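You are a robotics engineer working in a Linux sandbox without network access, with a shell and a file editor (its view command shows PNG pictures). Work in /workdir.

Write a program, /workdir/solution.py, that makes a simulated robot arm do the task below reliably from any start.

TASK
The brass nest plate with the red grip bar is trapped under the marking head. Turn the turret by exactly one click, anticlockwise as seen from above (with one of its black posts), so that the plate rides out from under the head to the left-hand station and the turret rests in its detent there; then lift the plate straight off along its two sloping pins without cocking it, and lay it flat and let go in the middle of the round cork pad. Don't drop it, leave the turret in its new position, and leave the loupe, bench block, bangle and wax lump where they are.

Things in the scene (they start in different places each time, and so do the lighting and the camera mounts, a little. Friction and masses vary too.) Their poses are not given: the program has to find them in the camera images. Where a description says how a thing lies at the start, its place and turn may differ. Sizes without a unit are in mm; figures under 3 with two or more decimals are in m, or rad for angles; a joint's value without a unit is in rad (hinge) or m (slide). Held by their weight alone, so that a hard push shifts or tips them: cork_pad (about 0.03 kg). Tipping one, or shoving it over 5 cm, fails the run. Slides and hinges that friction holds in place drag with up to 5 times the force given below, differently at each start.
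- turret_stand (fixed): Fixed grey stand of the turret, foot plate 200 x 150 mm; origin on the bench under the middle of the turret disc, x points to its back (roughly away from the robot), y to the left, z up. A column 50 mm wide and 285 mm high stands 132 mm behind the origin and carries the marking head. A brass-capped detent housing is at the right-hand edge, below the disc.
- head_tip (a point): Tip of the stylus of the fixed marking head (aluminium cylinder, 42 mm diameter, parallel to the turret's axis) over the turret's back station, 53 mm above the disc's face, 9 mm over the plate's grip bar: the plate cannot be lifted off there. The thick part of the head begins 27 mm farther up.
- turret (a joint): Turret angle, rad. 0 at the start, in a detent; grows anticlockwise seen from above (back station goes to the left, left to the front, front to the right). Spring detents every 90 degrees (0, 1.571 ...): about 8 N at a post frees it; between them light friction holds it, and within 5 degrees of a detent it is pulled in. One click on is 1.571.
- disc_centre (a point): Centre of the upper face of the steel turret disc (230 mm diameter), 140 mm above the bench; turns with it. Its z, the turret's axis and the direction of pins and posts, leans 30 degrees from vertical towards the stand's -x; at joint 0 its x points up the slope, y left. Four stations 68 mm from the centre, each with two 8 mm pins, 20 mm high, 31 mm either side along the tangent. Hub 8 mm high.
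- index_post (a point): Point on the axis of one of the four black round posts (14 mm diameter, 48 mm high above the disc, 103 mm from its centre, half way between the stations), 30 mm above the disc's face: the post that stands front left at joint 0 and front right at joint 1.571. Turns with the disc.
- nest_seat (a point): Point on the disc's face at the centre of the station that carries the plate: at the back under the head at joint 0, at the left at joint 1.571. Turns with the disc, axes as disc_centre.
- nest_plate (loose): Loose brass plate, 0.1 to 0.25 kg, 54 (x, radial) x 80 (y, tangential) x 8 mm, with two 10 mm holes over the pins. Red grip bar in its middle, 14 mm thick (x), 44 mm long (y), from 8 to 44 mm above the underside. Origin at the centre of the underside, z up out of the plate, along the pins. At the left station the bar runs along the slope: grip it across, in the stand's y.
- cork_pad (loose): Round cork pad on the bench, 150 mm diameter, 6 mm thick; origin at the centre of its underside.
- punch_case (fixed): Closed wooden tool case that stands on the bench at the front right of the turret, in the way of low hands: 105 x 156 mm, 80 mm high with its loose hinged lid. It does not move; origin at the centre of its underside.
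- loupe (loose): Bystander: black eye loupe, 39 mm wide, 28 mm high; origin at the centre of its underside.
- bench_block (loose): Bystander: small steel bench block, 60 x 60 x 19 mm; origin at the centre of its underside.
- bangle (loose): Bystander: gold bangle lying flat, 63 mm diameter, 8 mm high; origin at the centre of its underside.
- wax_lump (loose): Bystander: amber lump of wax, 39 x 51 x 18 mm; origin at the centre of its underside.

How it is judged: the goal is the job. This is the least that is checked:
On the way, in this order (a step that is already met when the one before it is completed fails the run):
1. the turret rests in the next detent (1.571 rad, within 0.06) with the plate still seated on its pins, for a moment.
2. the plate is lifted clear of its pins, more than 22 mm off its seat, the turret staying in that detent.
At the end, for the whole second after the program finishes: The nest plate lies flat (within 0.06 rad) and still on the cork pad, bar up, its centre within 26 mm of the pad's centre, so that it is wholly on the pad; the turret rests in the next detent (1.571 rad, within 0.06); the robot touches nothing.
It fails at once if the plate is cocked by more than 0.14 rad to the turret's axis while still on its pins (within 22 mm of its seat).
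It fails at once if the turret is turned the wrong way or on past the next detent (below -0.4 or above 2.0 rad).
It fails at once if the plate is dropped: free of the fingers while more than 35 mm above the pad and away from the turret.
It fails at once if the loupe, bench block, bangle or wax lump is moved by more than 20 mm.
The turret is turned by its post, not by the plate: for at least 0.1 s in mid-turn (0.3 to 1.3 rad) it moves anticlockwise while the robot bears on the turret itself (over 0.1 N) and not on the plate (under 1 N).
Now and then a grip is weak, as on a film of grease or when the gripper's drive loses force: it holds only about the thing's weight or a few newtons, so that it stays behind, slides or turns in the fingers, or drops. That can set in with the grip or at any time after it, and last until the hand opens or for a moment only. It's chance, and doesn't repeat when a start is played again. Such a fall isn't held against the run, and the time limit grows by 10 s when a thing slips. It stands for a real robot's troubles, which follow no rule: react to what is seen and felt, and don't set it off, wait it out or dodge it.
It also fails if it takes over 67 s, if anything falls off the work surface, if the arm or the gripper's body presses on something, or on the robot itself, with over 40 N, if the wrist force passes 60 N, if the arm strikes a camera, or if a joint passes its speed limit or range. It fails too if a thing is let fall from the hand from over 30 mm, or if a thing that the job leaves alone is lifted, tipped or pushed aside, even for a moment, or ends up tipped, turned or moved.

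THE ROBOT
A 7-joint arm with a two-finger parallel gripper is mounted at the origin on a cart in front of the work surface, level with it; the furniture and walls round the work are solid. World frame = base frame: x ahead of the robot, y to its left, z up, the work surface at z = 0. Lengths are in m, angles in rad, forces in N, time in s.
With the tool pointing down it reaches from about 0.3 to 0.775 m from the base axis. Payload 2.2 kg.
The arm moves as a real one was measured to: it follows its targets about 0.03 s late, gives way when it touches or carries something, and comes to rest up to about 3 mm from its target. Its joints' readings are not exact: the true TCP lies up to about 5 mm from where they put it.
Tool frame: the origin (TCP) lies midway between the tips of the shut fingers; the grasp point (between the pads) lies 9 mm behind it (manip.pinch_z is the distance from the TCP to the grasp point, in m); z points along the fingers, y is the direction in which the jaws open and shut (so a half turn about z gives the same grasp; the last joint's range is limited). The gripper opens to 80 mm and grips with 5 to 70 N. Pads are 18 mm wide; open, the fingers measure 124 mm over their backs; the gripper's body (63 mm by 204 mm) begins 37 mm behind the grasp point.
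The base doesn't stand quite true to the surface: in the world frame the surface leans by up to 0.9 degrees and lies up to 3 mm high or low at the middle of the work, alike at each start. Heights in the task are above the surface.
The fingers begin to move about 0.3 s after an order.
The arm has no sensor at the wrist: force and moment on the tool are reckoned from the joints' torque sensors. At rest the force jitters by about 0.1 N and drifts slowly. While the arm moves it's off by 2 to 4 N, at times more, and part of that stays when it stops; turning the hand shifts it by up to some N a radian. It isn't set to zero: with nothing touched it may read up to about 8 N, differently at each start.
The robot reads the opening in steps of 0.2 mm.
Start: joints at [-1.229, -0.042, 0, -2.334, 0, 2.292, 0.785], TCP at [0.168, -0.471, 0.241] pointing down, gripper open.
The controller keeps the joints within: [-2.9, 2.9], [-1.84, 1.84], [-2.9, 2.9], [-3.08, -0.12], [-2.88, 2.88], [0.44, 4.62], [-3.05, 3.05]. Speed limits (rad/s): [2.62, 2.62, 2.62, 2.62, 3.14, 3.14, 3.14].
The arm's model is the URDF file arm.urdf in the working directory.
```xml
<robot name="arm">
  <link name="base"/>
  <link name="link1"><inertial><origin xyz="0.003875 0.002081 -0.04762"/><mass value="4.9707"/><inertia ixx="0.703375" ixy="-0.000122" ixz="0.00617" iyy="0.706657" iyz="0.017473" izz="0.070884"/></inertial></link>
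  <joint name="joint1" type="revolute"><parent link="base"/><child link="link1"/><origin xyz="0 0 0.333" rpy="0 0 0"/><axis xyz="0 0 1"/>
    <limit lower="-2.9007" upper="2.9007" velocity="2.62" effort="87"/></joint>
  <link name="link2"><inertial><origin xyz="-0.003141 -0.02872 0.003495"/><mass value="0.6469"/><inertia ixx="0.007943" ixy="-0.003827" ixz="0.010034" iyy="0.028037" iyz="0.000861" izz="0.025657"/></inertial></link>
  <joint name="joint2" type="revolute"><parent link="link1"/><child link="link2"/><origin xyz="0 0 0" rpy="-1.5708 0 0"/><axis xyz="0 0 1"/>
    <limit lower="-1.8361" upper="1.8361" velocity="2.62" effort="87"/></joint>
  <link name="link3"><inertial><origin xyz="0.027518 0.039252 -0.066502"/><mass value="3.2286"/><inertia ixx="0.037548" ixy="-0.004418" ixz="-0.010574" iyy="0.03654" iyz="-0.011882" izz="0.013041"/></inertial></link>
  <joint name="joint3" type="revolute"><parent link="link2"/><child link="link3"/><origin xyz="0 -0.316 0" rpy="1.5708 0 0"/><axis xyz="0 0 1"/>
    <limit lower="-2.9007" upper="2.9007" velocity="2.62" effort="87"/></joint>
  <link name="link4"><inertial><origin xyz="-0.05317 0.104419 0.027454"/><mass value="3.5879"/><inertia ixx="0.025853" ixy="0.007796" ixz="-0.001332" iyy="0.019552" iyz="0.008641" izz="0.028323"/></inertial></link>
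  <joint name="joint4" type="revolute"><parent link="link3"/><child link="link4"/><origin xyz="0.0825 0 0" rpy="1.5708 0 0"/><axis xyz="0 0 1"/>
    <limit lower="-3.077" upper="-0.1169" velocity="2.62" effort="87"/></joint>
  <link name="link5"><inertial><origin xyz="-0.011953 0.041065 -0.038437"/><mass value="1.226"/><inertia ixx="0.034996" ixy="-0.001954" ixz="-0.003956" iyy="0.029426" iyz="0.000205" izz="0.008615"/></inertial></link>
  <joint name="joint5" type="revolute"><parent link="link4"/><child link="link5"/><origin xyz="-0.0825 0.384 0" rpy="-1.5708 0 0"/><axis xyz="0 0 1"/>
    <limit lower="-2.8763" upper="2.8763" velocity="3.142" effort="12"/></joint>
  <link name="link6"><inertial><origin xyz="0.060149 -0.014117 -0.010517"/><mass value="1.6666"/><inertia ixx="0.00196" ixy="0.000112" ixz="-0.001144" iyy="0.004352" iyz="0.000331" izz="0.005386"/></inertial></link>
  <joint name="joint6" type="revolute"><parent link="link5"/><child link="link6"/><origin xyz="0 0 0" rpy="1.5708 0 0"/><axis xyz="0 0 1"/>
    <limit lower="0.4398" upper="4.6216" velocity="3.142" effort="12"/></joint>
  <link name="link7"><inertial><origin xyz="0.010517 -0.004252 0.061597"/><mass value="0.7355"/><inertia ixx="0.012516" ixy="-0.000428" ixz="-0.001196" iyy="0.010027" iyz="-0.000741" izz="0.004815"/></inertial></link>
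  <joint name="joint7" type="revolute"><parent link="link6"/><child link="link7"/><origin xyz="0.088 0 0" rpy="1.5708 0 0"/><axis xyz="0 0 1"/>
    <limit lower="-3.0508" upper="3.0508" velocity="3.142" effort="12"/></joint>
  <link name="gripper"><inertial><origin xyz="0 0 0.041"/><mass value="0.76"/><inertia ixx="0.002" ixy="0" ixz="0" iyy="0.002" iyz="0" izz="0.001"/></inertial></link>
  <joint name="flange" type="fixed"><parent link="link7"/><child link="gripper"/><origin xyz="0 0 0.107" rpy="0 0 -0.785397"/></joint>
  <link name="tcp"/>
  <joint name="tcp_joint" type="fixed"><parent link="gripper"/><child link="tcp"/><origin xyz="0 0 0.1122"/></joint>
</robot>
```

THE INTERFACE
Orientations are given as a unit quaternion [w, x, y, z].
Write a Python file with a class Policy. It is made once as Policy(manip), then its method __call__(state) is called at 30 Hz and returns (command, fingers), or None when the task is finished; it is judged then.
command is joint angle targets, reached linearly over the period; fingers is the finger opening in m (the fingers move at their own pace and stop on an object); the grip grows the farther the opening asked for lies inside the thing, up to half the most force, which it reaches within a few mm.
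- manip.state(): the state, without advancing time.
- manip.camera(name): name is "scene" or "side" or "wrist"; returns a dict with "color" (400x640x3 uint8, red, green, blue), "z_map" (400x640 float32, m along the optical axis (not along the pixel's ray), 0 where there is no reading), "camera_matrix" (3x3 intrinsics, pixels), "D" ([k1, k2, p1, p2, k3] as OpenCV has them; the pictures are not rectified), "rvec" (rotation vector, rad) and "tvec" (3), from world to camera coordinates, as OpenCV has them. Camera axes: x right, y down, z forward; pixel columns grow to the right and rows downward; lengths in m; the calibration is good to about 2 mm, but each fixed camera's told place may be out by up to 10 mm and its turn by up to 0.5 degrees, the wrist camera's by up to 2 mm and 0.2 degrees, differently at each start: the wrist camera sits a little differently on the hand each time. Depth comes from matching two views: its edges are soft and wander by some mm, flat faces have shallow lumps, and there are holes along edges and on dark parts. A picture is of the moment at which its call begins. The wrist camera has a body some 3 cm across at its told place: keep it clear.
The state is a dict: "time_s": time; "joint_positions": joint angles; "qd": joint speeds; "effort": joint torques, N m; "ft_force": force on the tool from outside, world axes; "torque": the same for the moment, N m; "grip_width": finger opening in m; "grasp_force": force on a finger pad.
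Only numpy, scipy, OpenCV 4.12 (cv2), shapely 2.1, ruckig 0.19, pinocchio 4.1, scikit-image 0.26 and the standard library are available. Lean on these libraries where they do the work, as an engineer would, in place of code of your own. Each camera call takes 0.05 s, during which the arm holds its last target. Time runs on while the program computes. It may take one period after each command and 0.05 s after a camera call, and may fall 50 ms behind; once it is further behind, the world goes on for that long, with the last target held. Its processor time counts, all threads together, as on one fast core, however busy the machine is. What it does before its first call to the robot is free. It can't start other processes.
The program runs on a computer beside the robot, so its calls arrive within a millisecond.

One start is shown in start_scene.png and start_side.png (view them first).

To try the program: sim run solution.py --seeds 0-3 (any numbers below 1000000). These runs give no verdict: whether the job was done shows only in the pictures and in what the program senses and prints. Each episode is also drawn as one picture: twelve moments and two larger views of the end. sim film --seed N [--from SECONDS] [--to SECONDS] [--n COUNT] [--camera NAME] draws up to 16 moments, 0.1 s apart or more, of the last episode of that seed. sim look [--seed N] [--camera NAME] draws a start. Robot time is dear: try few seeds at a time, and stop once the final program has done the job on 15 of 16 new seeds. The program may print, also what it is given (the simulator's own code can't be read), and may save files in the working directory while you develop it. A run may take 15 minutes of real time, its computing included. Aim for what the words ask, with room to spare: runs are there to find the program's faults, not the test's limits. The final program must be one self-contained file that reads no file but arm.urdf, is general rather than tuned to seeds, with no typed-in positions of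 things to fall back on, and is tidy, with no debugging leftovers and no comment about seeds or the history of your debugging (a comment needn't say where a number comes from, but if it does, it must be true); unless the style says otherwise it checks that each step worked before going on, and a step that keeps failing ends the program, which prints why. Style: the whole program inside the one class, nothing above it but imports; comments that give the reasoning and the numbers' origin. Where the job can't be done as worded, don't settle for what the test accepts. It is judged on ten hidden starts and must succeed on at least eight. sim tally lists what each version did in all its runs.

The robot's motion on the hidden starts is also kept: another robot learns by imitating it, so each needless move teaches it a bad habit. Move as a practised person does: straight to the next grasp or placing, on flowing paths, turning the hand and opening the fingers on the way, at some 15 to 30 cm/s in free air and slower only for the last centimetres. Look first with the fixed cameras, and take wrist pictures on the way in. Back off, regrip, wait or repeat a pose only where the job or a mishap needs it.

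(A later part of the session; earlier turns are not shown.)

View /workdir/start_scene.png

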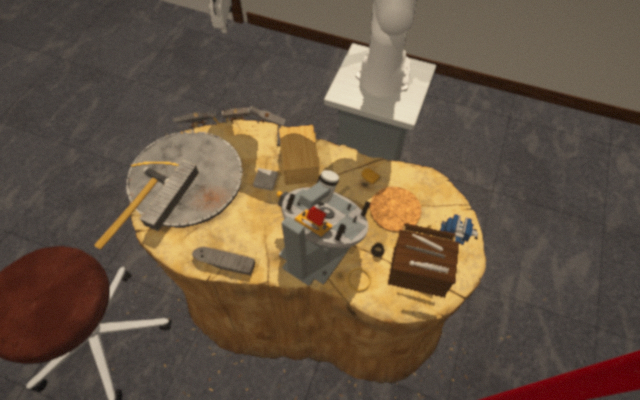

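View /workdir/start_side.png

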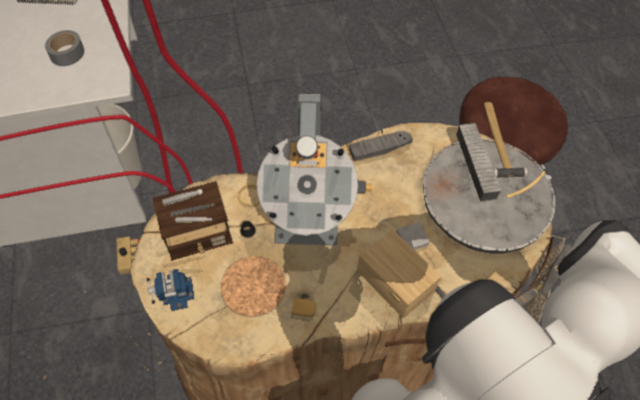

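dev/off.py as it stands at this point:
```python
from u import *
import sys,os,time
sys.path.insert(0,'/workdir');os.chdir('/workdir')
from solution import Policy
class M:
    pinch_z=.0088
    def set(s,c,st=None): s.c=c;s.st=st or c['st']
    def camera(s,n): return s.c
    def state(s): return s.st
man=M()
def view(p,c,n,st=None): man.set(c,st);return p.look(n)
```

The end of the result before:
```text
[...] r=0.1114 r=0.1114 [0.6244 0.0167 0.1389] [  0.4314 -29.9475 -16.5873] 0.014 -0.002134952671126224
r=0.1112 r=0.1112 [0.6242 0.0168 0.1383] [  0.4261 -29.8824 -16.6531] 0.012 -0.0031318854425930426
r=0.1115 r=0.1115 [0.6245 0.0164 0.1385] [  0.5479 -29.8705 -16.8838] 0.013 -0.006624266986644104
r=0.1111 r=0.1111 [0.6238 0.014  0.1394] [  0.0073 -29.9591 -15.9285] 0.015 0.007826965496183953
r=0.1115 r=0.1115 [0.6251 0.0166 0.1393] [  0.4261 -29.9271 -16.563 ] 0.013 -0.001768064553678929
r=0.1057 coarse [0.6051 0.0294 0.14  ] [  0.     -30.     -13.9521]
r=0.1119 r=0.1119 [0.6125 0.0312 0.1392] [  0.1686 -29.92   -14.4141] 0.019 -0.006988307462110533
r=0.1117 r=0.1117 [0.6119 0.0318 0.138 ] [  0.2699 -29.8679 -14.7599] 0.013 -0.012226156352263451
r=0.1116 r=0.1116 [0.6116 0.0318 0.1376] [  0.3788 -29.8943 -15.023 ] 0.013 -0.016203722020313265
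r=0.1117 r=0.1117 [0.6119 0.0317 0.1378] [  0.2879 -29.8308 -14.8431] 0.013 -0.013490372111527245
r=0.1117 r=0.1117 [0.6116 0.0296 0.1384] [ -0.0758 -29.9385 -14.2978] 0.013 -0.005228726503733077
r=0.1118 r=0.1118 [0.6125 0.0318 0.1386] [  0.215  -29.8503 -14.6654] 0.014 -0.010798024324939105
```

```bash
cd /workdir; cat > dev/tail.py <<'E'


import pickle, time, os, inspect
_Base = Policy
class _Rec:
    def __init__(s, m): s.m=m; s.pinch_z=m.pinch_z; s.pics=[]
    def state(s): return s.m.state()
    def camera(s, n):
        st=s.m.state(); c=s.m.camera(n); s.pics.append(dict(c, st=st, name=n)); return c
class Policy(_Base):
    def __init__(s, m):
        super().__init__(_Rec(m)); s.log=[]
    def __call__(s, st):
        try: r=super().__call__(st)
        except Exception:
            s.dump(); raise
        if r is None: s.dump()
        else:
            g=s.script; names=[]
            while g is not None: names.append(g.gi_code.co_name); g=g.gi_yieldfrom
            s.log.append((st, r, '/'.join(names[1:])))
        return r
    def dump(s):
        fn='dev/log/%d.pkl'%time.time_ns(); print(fn)
        pickle.dump((s.log, s.manip.pics, {k:getattr(s,k,None) for k in ('pad','stand','left_seat','in_hand')}), open(fn,'wb'))
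E
cat > dev/r.sh <<'E'
cd /workdir; mkdir -p dev/log; cat solution.py dev/tail.py $2 > dev/logged.py; sim run dev/logged.py --seeds $1
E
cat > dev/pl.py <<'E'
from off import *
import pinocchio as pin
log,pics,info=pickle.load(open(sys.argv[1],'rb'));p=Policy(man);S=info['stand'];n=int(sys.argv[2]) if len(sys.argv)>2 else 3
t0=float(sys.argv[3]) if len(sys.argv)>3 else 0;t1=float(sys.argv[4]) if len(sys.argv)>4 else 99
f0=log[0][0]['ft_force'];print(info['pad'])
for i in range(2,len(log),n):
    st=log[i][0]
    if not t0<=st['time_s']<=t1: continue
    h=p.hand(st['joint_positions']).translation;c=p.hand(log[i-1][1][0]).translation;v=np.linalg.norm(c-p.hand(log[i-2][1][0]).translation)*30
    print('%5.2f'%st['time_s'],(S.actInv(h)*1000).round(0),'z%4.0f'%(h[2]*1000),'e',(S.rotation.T@(h-c)*1000).round(1),'v%.2f'%v,'F',(S.rotation.T@(st['ft_force']-f0)).round(1),'w%.1f/%.0f g%.1f'%(st['grip_width']*1000,log[i][1][1]*1000,st['grasp_force']),log[i][2])
w=[c['color'][...,::-1] for c in pics if c['name']=='wrist']
w+=[w[0]*0]*(-len(w)%3);cv2.imwrite('dev/a.png',np.vstack([np.hstack(w[i:i+3]) for i in range(0,len(w),3)]))
E
sh dev/r.sh 0-1; python dev/pl.py $(ls dev/log/*|head -1)
```

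View /workdir/dev/a.png

```text
seed 0: ran (14.88 s, 0.07 s of it while the program computed)
  peaks (forces smoothed over 0.04 s; joint_speed as a share of its limit): {'wrist_N': 18.13, 'joint_speed': 0.72}
  printed:
    Done: the turret is one click on and the plate lies on the pad.
    dev/log/1799214273286361674.pkl
seed 1: ran (14.6 s, 0.08 s of it while the program computed)
  peaks (forces smoothed over 0.04 s; joint_speed as a share of its limit): {'wrist_N': 16.67, 'joint_speed': 0.8}
  printed:
    Done: the turret is one click on and the plate lies on the pad.
    dev/log/1799214272996037817.pkl
seed 0 drawn, picture: /workdir/pics/film_13_0.png
seed 1 drawn, picture: /workdir/pics/film_13_1.png
2 run
[0.4005 0.2085 0.0059]
 0.25 [-401. -407.  359.] z 249 e [-0.3 -0.   0.1] v0.01 F [-0.2 -0.1 -0. ] w80.4/36 g0.0 swing_to_turret/follow
 0.35 [-401. -406.  358.] z 249 e [-2.6 -1.3  1. ] v0.06 F [-0.3  0.3  0.4] w80.4/36 g0.0 swing_to_turret/follow
 0.45 [-395. -404.  354.] z 248 e [-4.6 -4.5  2.1] v0.13 F [-0.6  0.4  1.2] w80.4/36 g0.0 swing_to_turret/follow
 0.55 [-382. -397.  345.] z 247 e [-4.4 -5.8  2.6] v0.21 F [-0.5 -0.9  0.6] w77.0/36 g0.0 swing_to_turret/follow
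 0.65 [-364. -384.  333.] z 246 e [-3.7 -6.1  3.4] v0.27 F [ 1.4  1.2 -0. ] w68.1/36 g0.0 swing_to_turret/follow
 0.75 [-344. -368.  319.] z 243 e [-2.8 -5.7  3.3] v0.29 F [-0.5  2.1 -0.5] w58.1/36 g0.0 swing_to_turret/follow
 0.85 [-325. -351.  303.] z 239 e [-2.2 -4.6  2.4] v0.28 F [2.3 1.7 0.8] w48.2/36 g0.0 swing_to_turret/follow
 0.95 [-308. -335.  289.] z 235 e [-2.6 -4.7  2.4] v0.28 F [1.1 4.4 0.7] w38.9/36 g0.0 swing_to_turret/follow
 1.05 [-291. -318.  275.] z 232 e [-2.6 -5.   2.5] v0.28 F [1.9 1.2 0.8] w36.4/36 g0.0 swing_to_turret/follow
 1.15 [-275. -300.  262.] z 229 e [-2.4 -4.9  2.2] v0.27 F [ 2.2  3.3 -0.5] w36.2/36 g0.0 swing_to_turret/follow
 1.25 [-259. -282.  249.] z 225 e [-2.4 -4.8  2.1] v0.27 F [2.6 3.6 1. ] w35.9/36 g0.0 swing_to_turret/follow
 1.35 [-244. -263.  237.] z 222 e [-2.5 -4.9  2. ] v0.27 F [2.  2.9 1.4] w35.9/36 g0.0 swing_to_turret/follow
 1.45 [-230. -243.  226.] z 220 e [-2.4 -4.9  2.2] v0.27 F [1.9 4.1 0.5] w35.9/36 g0.0 swing_to_turret/follow
 1.55 [-216. -223.  216.] z 219 e [-2.3 -4.5  3.1] v0.27 F [3.1 5.2 0.7] w35.9/36 g0.0 swing_to_turret/follow
 1.65 [-202. -202.  206.] z 217 e [-2.3 -4.4  3.3] v0.27 F [2.  5.1 1.6] w35.9/36 g0.0 swing_to_turret/follow
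 1.75 [-189. -181.  196.] z 214 e [-2.3 -4.8  2.8] v0.27 F [1.1 4.8 1.5] w35.9/36 g0.0 swing_to_turret/follow
 1.85 [-177. -160.  187.] z 213 e [-2.2 -5.1  2.6] v0.27 F [0.6 5.8 1.5] w35.9/36 g0.0 swing_to_turret/follow
 1.95 [-166. -137.  179.] z 211 e [-2.1 -5.2  2.7] v0.27 F [2.4 6.  1.9] w35.9/36 g0.0 swing_to_turret/follow
 2.05 [-155. -114.  171.] z 210 e [-2.  -5.3  2.7] v0.27 F [1.6 6.2 1.4] w35.9/36 g0.0 swing_to_turret/follow
 2.15 [-145.  -90.  163.] z 208 e [-1.8 -5.6  2.6] v0.27 F [-0.   6.6  1.6] w35.9/36 g0.0 swing_to_turret/follow
 2.25 [-136.  -66.  155.] z 206 e [-1.6 -5.8  2.6] v0.27 F [2.1 7.7 1.7] w35.9/36 g0.0 swing_to_turret/follow
 2.35 [-128.  -41.  148.] z 203 e [-1.8 -5.8  2.7] v0.28 F [0.9 7.2 1.2] w35.9/36 g0.0 swing_to_turret/follow
 2.45 [-122.  -14.  141.] z 201 e [-2.  -5.9  3.1] v0.28 F [0.3 7.7 2.2] w35.9/36 g0.0 swing_to_turret/follow
 2.55 [-117.   12.  134.] z 197 e [-1.3 -5.7  2.9] v0.27 F [0.2 7.4 2.8] w35.9/36 g0.0 swing_to_turret/follow
 2.65 [-114.   36.  127.] z 192 e [-0.9 -3.6  1.8] v0.21 F [0.  8.1 2.9] w35.9/36 g0.0 swing_to_turret/follow
 2.80 [-114.   56.  120.] z 186 e [-1.7  0.6 -1. ] v0.14 F [-2.1  8.5  1.5] w35.9/36 g0.0 index_turret/grasp/follow
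 2.90 [-112.   62.  120.] z 187 e [-0.6 -4.3  2. ] v0.10 F [-1.8  7.1  3.8] w35.9/36 g0.0 index_turret/grasp/follow
 3.00 [-111.   71.  116.] z 184 e [-2.  -0.3  3. ] v0.07 F [-2.1  8.1  4. ] w35.9/36 g0.0 index_turret/grasp/follow
 3.10 [-109.   73.  109.] z 179 e [-3.3  0.7  3.7] v0.10 F [-2.   8.4  4.5] w35.9/36 g0.0 index_turret/grasp/follow
 3.20 [-103.   72.   99.] z 174 e [-3.1 -0.4  5.3] v0.14 F [-0.4  7.2  4.3] w35.9/36 g0.0 index_turret/grasp/follow
 3.30 [-97.  72.  86.] z 165 e [-3.2 -0.9  5.4] v0.15 F [-1.4  6.7  4.1] w35.9/36 g0.0 index_turret/grasp/follow
 3.40 [-91.  72.  71.] z 156 e [-3.2 -1.1  4.3] v0.15 F [-1.2  7.3  4.5] w35.9/36 g0.0 index_turret/grasp/follow
 3.50 [-85.  72.  58.] z 147 e [-2.7 -1.   3.9] v0.13 F [-0.2  7.9  1.5] w35.9/36 g0.0 index_turret/grasp/follow
 3.60 [-79.  72.  47.] z 140 e [-2.  -0.9  2.5] v0.10 F [0.4 7.9 1.1] w35.9/12 g0.0 index_turret/grasp/follow
 3.70 [-75.  72.  39.] z 135 e [-1.2 -0.9  1. ] v0.06 F [-1.   7.6  0.9] w35.9/12 g0.0 index_turret/grasp/follow
 3.80 [-73.  72.  35.] z 133 e [-0.4 -1.   0.1] v0.02 F [-1.1  8.9  0.6] w35.9/12 g0.0 index_turret/grasp/follow
 3.90 [-73.  72.  35.] z 133 e [-0.2 -0.9 -0.1] v0.00 F [-1.6  9.   1.4] w35.9/12 g0.0 index_turret/grasp
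 4.00 [-73.  72.  35.] z 133 e [-0.2 -0.9 -0.1] v0.00 F [-1.5  9.   1.5] w29.8/12 g0.0 index_turret/grasp
 4.10 [-73.  72.  35.] z 133 e [-0.2 -0.9 -0.1] v0.00 F [-1.8  9.1  1.3] w20.2/12 g0.0 index_turret/grasp
 4.20 [-73.  70.  35.] z 133 e [-0.1 -3.3 -0.1] v0.00 F [-1.1  6.   1.3] w13.5/12 g31.4 index_turret/grasp
 4.30 [-73.  70.  35.] z 133 e [-0.  -3.2 -0.1] v0.00 F [-1.3  5.2  1.4] w13.5/12 g35.0 index_turret/turn/follow
 4.40 [-73.  69.  35.] z 133 e [ 1.2 -2.  -0.1] v0.03 F [-0.2  6.   1. ] w13.5/12 g35.0 index_turret/turn/follow
 4.50 [-73.  69.  35.] z 133 e [ 4.4  1.5 -0.2] v0.06 F [ 4.9  9.2 -1. ] w13.5/12 g35.0 index_turret/turn/follow
 4.60 [-74.  68.  35.] z 132 e [ 8.9  7.1 -0.3] v0.10 F [ 8.8 15.9 -0.5] w13.5/12 g35.0 index_turret/turn/follow
 4.70 [-79.  63.  35.] z 130 e [10.2 11.2 -0.4] v0.12 F [ 7.4 17.9  1.9] w13.5/12 g34.9 index_turret/turn/follow
 4.80 [-90.  49.  35.] z 125 e [ 4.9  8.5 -0.3] v0.12 F [ 3.4 13.   3. ] w13.5/12 g35.0 index_turret/turn/follow
 4.90 [-97.  36.  35.] z 121 e [ 1.3  6.2 -0.3] v0.12 F [ 1.  13.8  4.5] w13.5/12 g35.0 index_turret/turn/follow
 5.00 [-101.   27.   35.] z 119 e [ 0.4  9.1 -0.3] v0.12 F [-2.2 14.8  4.9] w13.5/12 g35.2 index_turret/turn/follow
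 5.10 [-104.   17.   35.] z 117 e [-1.5 10.7 -0.2] v0.12 F [-2.2 16.7  3.1] w13.3/12 g35.2 index_turret/turn/follow
 5.20 [-107.    5.   35.] z 116 e [-3.9 10.5 -0.2] v0.12 F [-4.5 16.9  4.2] w13.3/12 g35.2 index_turret/turn/follow
 5.30 [-108.   -9.   35.] z 116 e [-6.3  9.3 -0.1] v0.12 F [-8.1 15.9  5.2] w13.3/12 g35.2 index_turret/turn/follow
 5.40 [-107.  -21.   35.] z 116 e [-8.4  8.4 -0.1] v0.12 F [-9.9 13.8  7.2] w13.3/12 g35.2 index_turret/turn/follow
 5.50 [-105.  -33.   35.] z 117 e [-10.4   7.4  -0. ] v0.12 F [-13.4  12.1   8.6] w13.0/12 g35.1 index_turret/turn/follow
 5.60 [-100.  -46.   35.] z 120 e [-10.7   5.9  -0. ] v0.12 F [-13.6  12.    8.7] w13.0/12 g35.1 index_turret/turn/follow
 5.70 [-93. -57.  35.] z 123 e [-10.1   4.   -0. ] v0.11 F [-19.   14.9  15.3] w13.3/12 g35.0 index_turret/turn/follow
 5.80 [-89. -62.  35.] z 125 e [-11.7   5.5   0.1] v0.07 F [-15.1  12.4  10.3] w13.3/12 g35.2 index_turret/turn/follow
 5.90 [-84. -69.  35.] z 128 e [-9.5  2.6  0.1] v0.04 F [-11.7   9.1   8.3] w13.3/12 g35.1 index_turret/turn/follow
 6.00 [-78. -75.  35.] z 131 e [-4.6 -2.3  0. ] v0.01 F [-7.9  4.1  7.5] w13.3/36 g34.9 index_turret/release
 6.10 [-76. -77.  35.] z 132 e [-2.9 -3.8  0. ] v0.00 F [-5.2  2.9  6.9] w13.3/36 g34.9 index_turret/release
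 6.20 [-76. -77.  35.] z 132 e [-2.9 -3.8  0. ] v0.00 F [-5.2  3.   6.9] w13.3/36 g34.9 index_turret/release
 6.30 [-75. -75.  35.] z 132 e [-1.7 -2.6 -0. ] v0.00 F [-2.   7.5  4.1] w16.7/36 g0.0 index_turret/release
 6.40 [-73. -72.  35.] z 133 e [-0.3  0.6 -0.5] v0.00 F [-2.2  8.2  4.2] w25.8/36 g0.0 index_turret/follow
 6.50 [-73. -73.  35.] z 133 e [ 0.4  0.3 -2.1] v0.03 F [-1.6  7.2  3.6] w34.2/36 g0.0 index_turret/follow
 6.60 [-75. -73.  37.] z 134 e [ 2.4 -0.6 -6.3] v0.10 F [-0.3  7.4  1.7] w35.7/36 g0.0 index_turret/follow
 6.70 [-79. -73.  48.] z 141 e [ 3.6 -0.3 -7.5] v0.14 F [-0.6  7.7  3.3] w35.9/36 g0.0 index_turret/follow
 6.80 [-85. -74.  63.] z 151 e [ 2.6 -0.7 -4.9] v0.12 F [0.2 7.3 2.8] w35.9/36 g0.0 index_turret/follow
 6.90 [-91. -74.  74.] z 158 e [ 0.5 -1.5 -1.2] v0.07 F [-0.8  7.5  3.1] w35.9/36 g0.0 index_turret/follow
 7.00 [-92. -71.  79.] z 161 e [-2.2 -3.9  1. ] v0.08 F [0.8 6.6 3.3] w35.9/36 g0.0 index_turret/follow
 7.10 [-88. -63.  78.] z 163 e [-3.6 -6.8 -0. ] v0.15 F [-1.4  4.9  3.2] w35.9/36 g0.0 index_turret/follow
 7.20 [-79. -46.  77.] z 166 e [-3.1 -7.8 -1.5] v0.22 F [-1.6  4.9  3.1] w35.9/36 g0.0 index_turret/follow
 7.30 [-68. -23.  77.] z 172 e [-2.9 -7.3 -1.2] v0.27 F [-1.9  6.3  3. ] w35.9/36 g0.0 index_turret/follow
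 7.40 [-55.   4.  78.] z 179 e [-2.7 -6.  -0.5] v0.28 F [-0.4  6.7  3.2] w35.9/36 g0.0 index_turret/follow
 7.50 [-44.  29.  78.] z 185 e [-2.7 -3.7 -0.3] v0.24 F [-0.9  8.7  3.9] w35.9/36 g0.0 index_turret/follow
 7.60 [-35.  50.  78.] z 190 e [-2.1 -1.1 -0.2] v0.17 F [-0.3  8.6  2.8] w35.9/36 g0.0 index_turret/follow
 7.75 [-29.  62.  78.] z 193 e [-1.3 -0.2 -0.5] v0.10 F [0.7 6.4 3.2] w35.9/36 g0.0 move_plate/grasp/follow
 7.85 [-26.  63.  78.] z 194 e [-2.9 -1.4  0.7] v0.04 F [-0.   7.   3.4] w35.9/36 g0.0 move_plate/grasp/follow
 7.95 [-22.  64.  76.] z 194 e [-2.   1.4  3.8] v0.07 F [0.8 6.3 4.2] w35.9/36 g0.0 move_plate/grasp/follow
 8.05 [-18.  63.  69.] z 190 e [-2.4  0.1  5.6] v0.11 F [0.2 6.3 5.1] w35.9/36 g0.0 move_plate/grasp/follow
 8.15 [-14.  62.  57.] z 181 e [-3.9 -0.6  4.4] v0.13 F [0.4 7.9 4.1] w35.9/36 g0.0 move_plate/grasp/follow
 8.25 [-8. 62. 44.] z 173 e [-3.2 -1.   2.9] v0.12 F [-0.8  8.3  3.3] w35.9/36 g0.0 move_plate/grasp/follow
 8.35 [-3. 62. 34.] z 168 e [-1.9 -0.9  1.7] v0.08 F [-0.8  6.2  3.5] w35.9/4 g0.0 move_plate/grasp/follow
 8.45 [-0. 62. 28.] z 164 e [-1.3 -0.7  0.4] v0.04 F [-1.1  7.3  2.6] w35.9/4 g0.0 move_plate/grasp/follow
 8.55 [ 1. 62. 26.] z 163 e [-0.7 -0.7 -0.3] v0.01 F [-0.9  7.3  3.8] w35.9/4 g0.0 move_plate/grasp/follow
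 8.65 [ 1. 62. 26.] z 163 e [-0.6 -0.8 -0.3] v0.00 F [-1.2  7.3  4.2] w34.9/4 g0.0 move_plate/grasp
 8.75 [ 1. 62. 26.] z 163 e [-0.5 -0.8 -0.2] v0.00 F [-1.2  7.2  4. ] w26.8/4 g0.0 move_plate/grasp
 8.85 [ 1. 62. 26.] z 163 e [-0.5 -0.6 -0.2] v0.00 F [ 0.5 11.5  6.7] w17.0/4 g3.6 move_plate/grasp
 8.95 [ 2. 64. 26.] z 163 e [-0.1  1.2 -0.2] v0.00 F [-1.9  8.   6.3] w13.8/4 g35.0 move_plate/carry/follow
 9.05 [ 2. 63. 26.] z 163 e [-0.1  0.9 -2. ] v0.03 F [-1.1  8.7  2.6] w13.8/4 g35.0 move_plate/carry/follow
 9.15 [ 2. 64. 29.] z 166 e [ 0.   0.9 -6.9] v0.10 F [-1.   7.2  1.5] w13.8/4 g35.0 move_plate/carry/follow
 9.25 [ 2. 63. 40.] z 175 e [ 0.4  0.8 -7.7] v0.12 F [-1.2  8.4  1.3] w13.8/4 g35.0 move_plate/carry/follow
 9.35 [ 2. 63. 55.] z 188 e [ 0.7  0.  -4.8] v0.12 F [-1.2  8.3  2.9] w13.8/4 g35.0 move_plate/carry/follow
 9.45 [ 2. 62. 68.] z 199 e [ 0.6 -0.2 -4.1] v0.12 F [-1.1  6.5  2. ] w13.8/4 g35.0 move_plate/carry/follow
 9.55 [ 2. 63. 78.] z 208 e [ 0.2 -0.  -4.7] v0.11 F [-0.7  7.7  1.8] w13.8/4 g35.0 move_plate/carry/follow
 9.70 [ 1. 63. 87.] z 216 e [-0.1 -0.5 -2.7] v0.05 F [0.1 7.7 2.4] w13.8/4 g35.0 move_plate/carry/follow
 9.80 [-1. 64. 90.] z 216 e [ 1.4 -3.5 -2. ] v0.08 F [-0.9  6.6  3.9] w13.8/4 g35.0 move_plate/carry/follow
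 9.90 [-9. 70. 89.] z 212 e [ 2.4 -6.1 -3.1] v0.15 F [-1.9  6.5  2. ] w13.8/4 g35.0 move_plate/carry/follow
10.00 [-22.  84.  89.] z 206 e [ 3.6 -6.2 -4.3] v0.22 F [-0.7  5.9  0.5] w13.8/4 g35.0 move_plate/carry/follow
10.10 [-39. 102.  90.] z 198 e [ 4.4 -6.  -4.3] v0.27 F [0.3 6.2 1.3] w13.8/4 g35.0 move_plate/carry/follow
10.20 [-59. 123.  92.] z 190 e [ 3.7 -5.3 -3.3] v0.28 F [ 1.3  6.8 -0.2] w13.8/4 g35.0 move_plate/carry/follow
10.30 [-79. 143.  95.] z 182 e [ 2.5 -4.5 -2.3] v0.25 F [ 0.3  7.3 -0.3] w13.8/4 g35.0 move_plate/carry/follow
10.40 [-95. 160.  97.] z 176 e [-1.1 -0.1 -1. ] v0.14 F [0.1 8.1 1. ] w13.8/4 g35.0 move_plate/carry/follow
10.50 [-102.  166.   98.] z 173 e [-4.   3.2  0.5] v0.02 F [ 1.6 10.2  0.9] w13.8/4 g35.0 move_plate/carry/follow
10.60 [-101.  160.   99.] z 174 e [-3.3  2.   1.3] v0.03 F [ 1.9  8.4 -0.3] w13.8/4 g35.0 move_plate/carry/follow
10.70 [-102.  155.   97.] z 173 e [ 1.7 -4.7  1.3] v0.10 F [2.6 5.6 0. ] w13.8/4 g35.0 move_plate/carry/follow
10.80 [-114.  163.   92.] z 162 e [  7.4 -10.5   3.6] v0.34 F [4.8 3.6 1.6] w13.8/4 g35.0 move_plate/carry/follow
10.90 [-139.  182.   79.] z 138 e [ 4.6 -4.4  4.3] v0.27 F [ 1.9  8.  -0.5] w13.8/4 g35.0 move_plate/carry/follow
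11.00 [-164.  194.   64.] z 113 e [-0.2 -0.6  4.6] v0.26 F [ 1.2  8.  -1.1] w13.8/4 g35.0 move_plate/carry/follow
11.15 [-178.  201.   48.] z  92 e [ 0.2 -1.4  6.2] v0.22 F [2.6 7.  0.2] w13.8/4 g35.0 move_plate/carry/follow
11.25 [-185.  205.   32.] z  75 e [-0.  -5.4  5. ] v0.09 F [ 0.3  4.  -1.4] w13.8/4 g35.0 move_plate/carry/follow
11.35 [-194.  213.   18.] z  58 e [-2.4 -0.8 -0.8] v0.12 F [ 0.9  7.7 -3. ] w13.8/4 g35.0 move_plate/carry/follow
11.45 [-201.  220.   11.] z  49 e [-2.5  2.7  1.7] v0.11 F [ 1.6  7.7 -0.2] w13.8/4 g35.0 move_plate/carry/follow
11.55 [-204.  220.    6.] z  43 e [-0.9  0.2  2. ] v0.05 F [ 2.4  6.7 -0.5] w13.8/4 g35.0 move_plate/carry/follow
11.65 [-205.  218.    2.] z  38 e [-1.2 -1.8 -0.2] v0.02 F [ 1.4  6.1 -1.5] w13.8/4 g35.0 move_plate/carry/follow
11.75 [-206.  219.    0.] z  37 e [-0.2 -0.7  0.9] v0.03 F [ 1.6  6.9 -1.2] w13.8/4 g35.0 move_plate/carry/follow
11.85 [-208.  220.   -2.] z  34 e [-0.2 -0.   1.8] v0.03 F [ 1.1  5.7 -0.1] w13.8/4 g35.0 move_plate/carry/follow
11.95 [-210.  220.   -5.] z  30 e [-0.2 -0.4  1.7] v0.03 F [3.8 3.5 9.3] w13.8/4 g35.0 move_plate/carry/follow
12.05 [-209.  220.   -6.] z  30 e [ 0.6 -0.1  1.3] v0.00 F [3.  4.9 3.2] w13.8/36 g35.0 move_plate/release
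12.15 [-209.  220.   -6.] z  30 e [ 0.6 -0.1  1.3] v0.00 F [2.5 5.1 3.7] w13.8/36 g35.0 move_plate/release
12.25 [-209.  220.   -6.] z  30 e [ 0.6 -0.1  1.3] v0.00 F [2.7 5.1 3.7] w13.8/36 g35.0 move_plate/release
12.35 [-209.  220.   -6.] z  30 e [0.4 0.1 1. ] v0.00 F [2.1 5.1 0.5] w17.2/36 g0.0 move_plate/release
12.45 [-209.  220.   -6.] z  29 e [-0.  -0.2  0.5] v0.00 F [1.9 5.3 0.9] w26.3/36 g0.0 move_plate/follow
12.55 [-209.  220.   -6.] z  29 e [-0.3 -0.3 -1.5] v0.03 F [2.2 5.5 1. ] w34.2/36 g0.0 move_plate/follow
12.65 [-209.  220.   -4.] z  31 e [-0.7 -0.6 -6.8] v0.10 F [2.  6.6 0.1] w35.9/36 g0.0 move_plate/follow
12.75 [-208.  220.    7.] z  42 e [-0.6 -0.5 -8.8] v0.15 F [0.7 6.8 0.9] w35.9/36 g0.0 move_plate/follow
12.85 [-206.  221.   25.] z  58 e [ 0.3  0.9 -6. ] v0.15 F [2.7 7.7 0.4] w35.9/36 g0.0 move_plate/follow
12.95 [-204.  221.   42.] z  74 e [ 0.6  0.8 -4.2] v0.14 F [2.2 7.1 1. ] w35.9/36 g0.0 move_plate/follow
13.05 [-203.  221.   54.] z  85 e [ 0.4  0.  -2.8] v0.09 F [2.4 6.4 1.9] w35.9/36 g0.0 move_plate/follow
13.15 [-203.  221.   62.] z  92 e [0.6 0.2 0.2] v0.03 F [1.9 6.3 2.3] w35.9/36 g0.0 move_plate/follow
```

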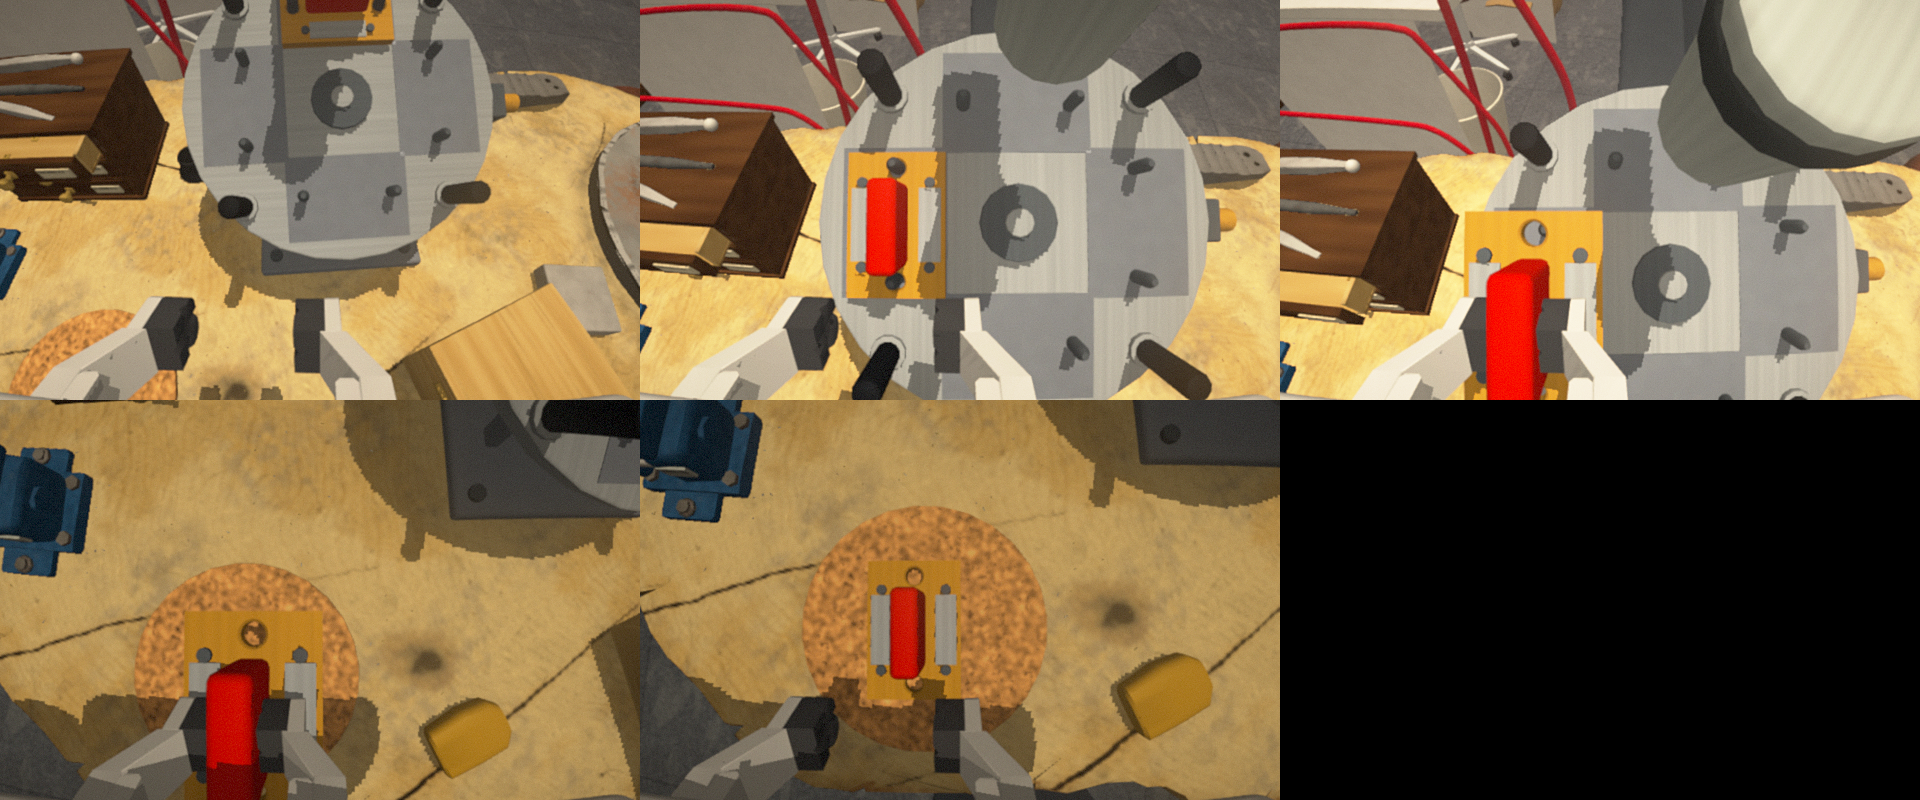

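```bash
cd /workdir; cat > dev/t3.py <<'E'
from off import *
import pinocchio as pin
for fn in sorted(glob.glob('dev/log/*'))[-int(sys.argv[1]):]:
    log,pics,info=pickle.load(open(fn,'rb'));p=Policy(man);S=p.stand=info['stand'];print(fn)
    for c in pics[2:5]:
        v=view(p,c,'wrist');d=S.actInv(p.fit_disc(v,S));r=p.local(S,v['points'][p.red(v)]);r=r[r[:,2]>.04]
        print((d.translation*1000).round(1),np.degrees(pin.rpy.matrixToRpy(d.rotation)).round(2),np.percentile(r,[2,98],axis=0).T.ravel()*1000, c['st']['qd'].round(2))
    for st,r,n in log[::3]:
        if 'carry' in n and len(sys.argv)>2: print(round(st['time_s'],1),r[0].round(2))
E
python dev/t3.py 2 1
```

```text
dev/log/1799214272996037817.pkl
Traceback (most recent call last):
  File "/workdir/dev/t3.py", line 7, in <module>
    print((d.translation*1000).round(1),np.degrees(pin.rpy.matrixToRpy(d.rotation)).round(2),np.percentile(r,[2,98],axis=0).T.ravel()*1000, c['st']['qd'].round(2))
                                                                                             ~~~~~~~~~~~~~^^^^^^^^^^^^^^^^^
IndexError: index -1 is out of bounds for axis 0 with size 0
```

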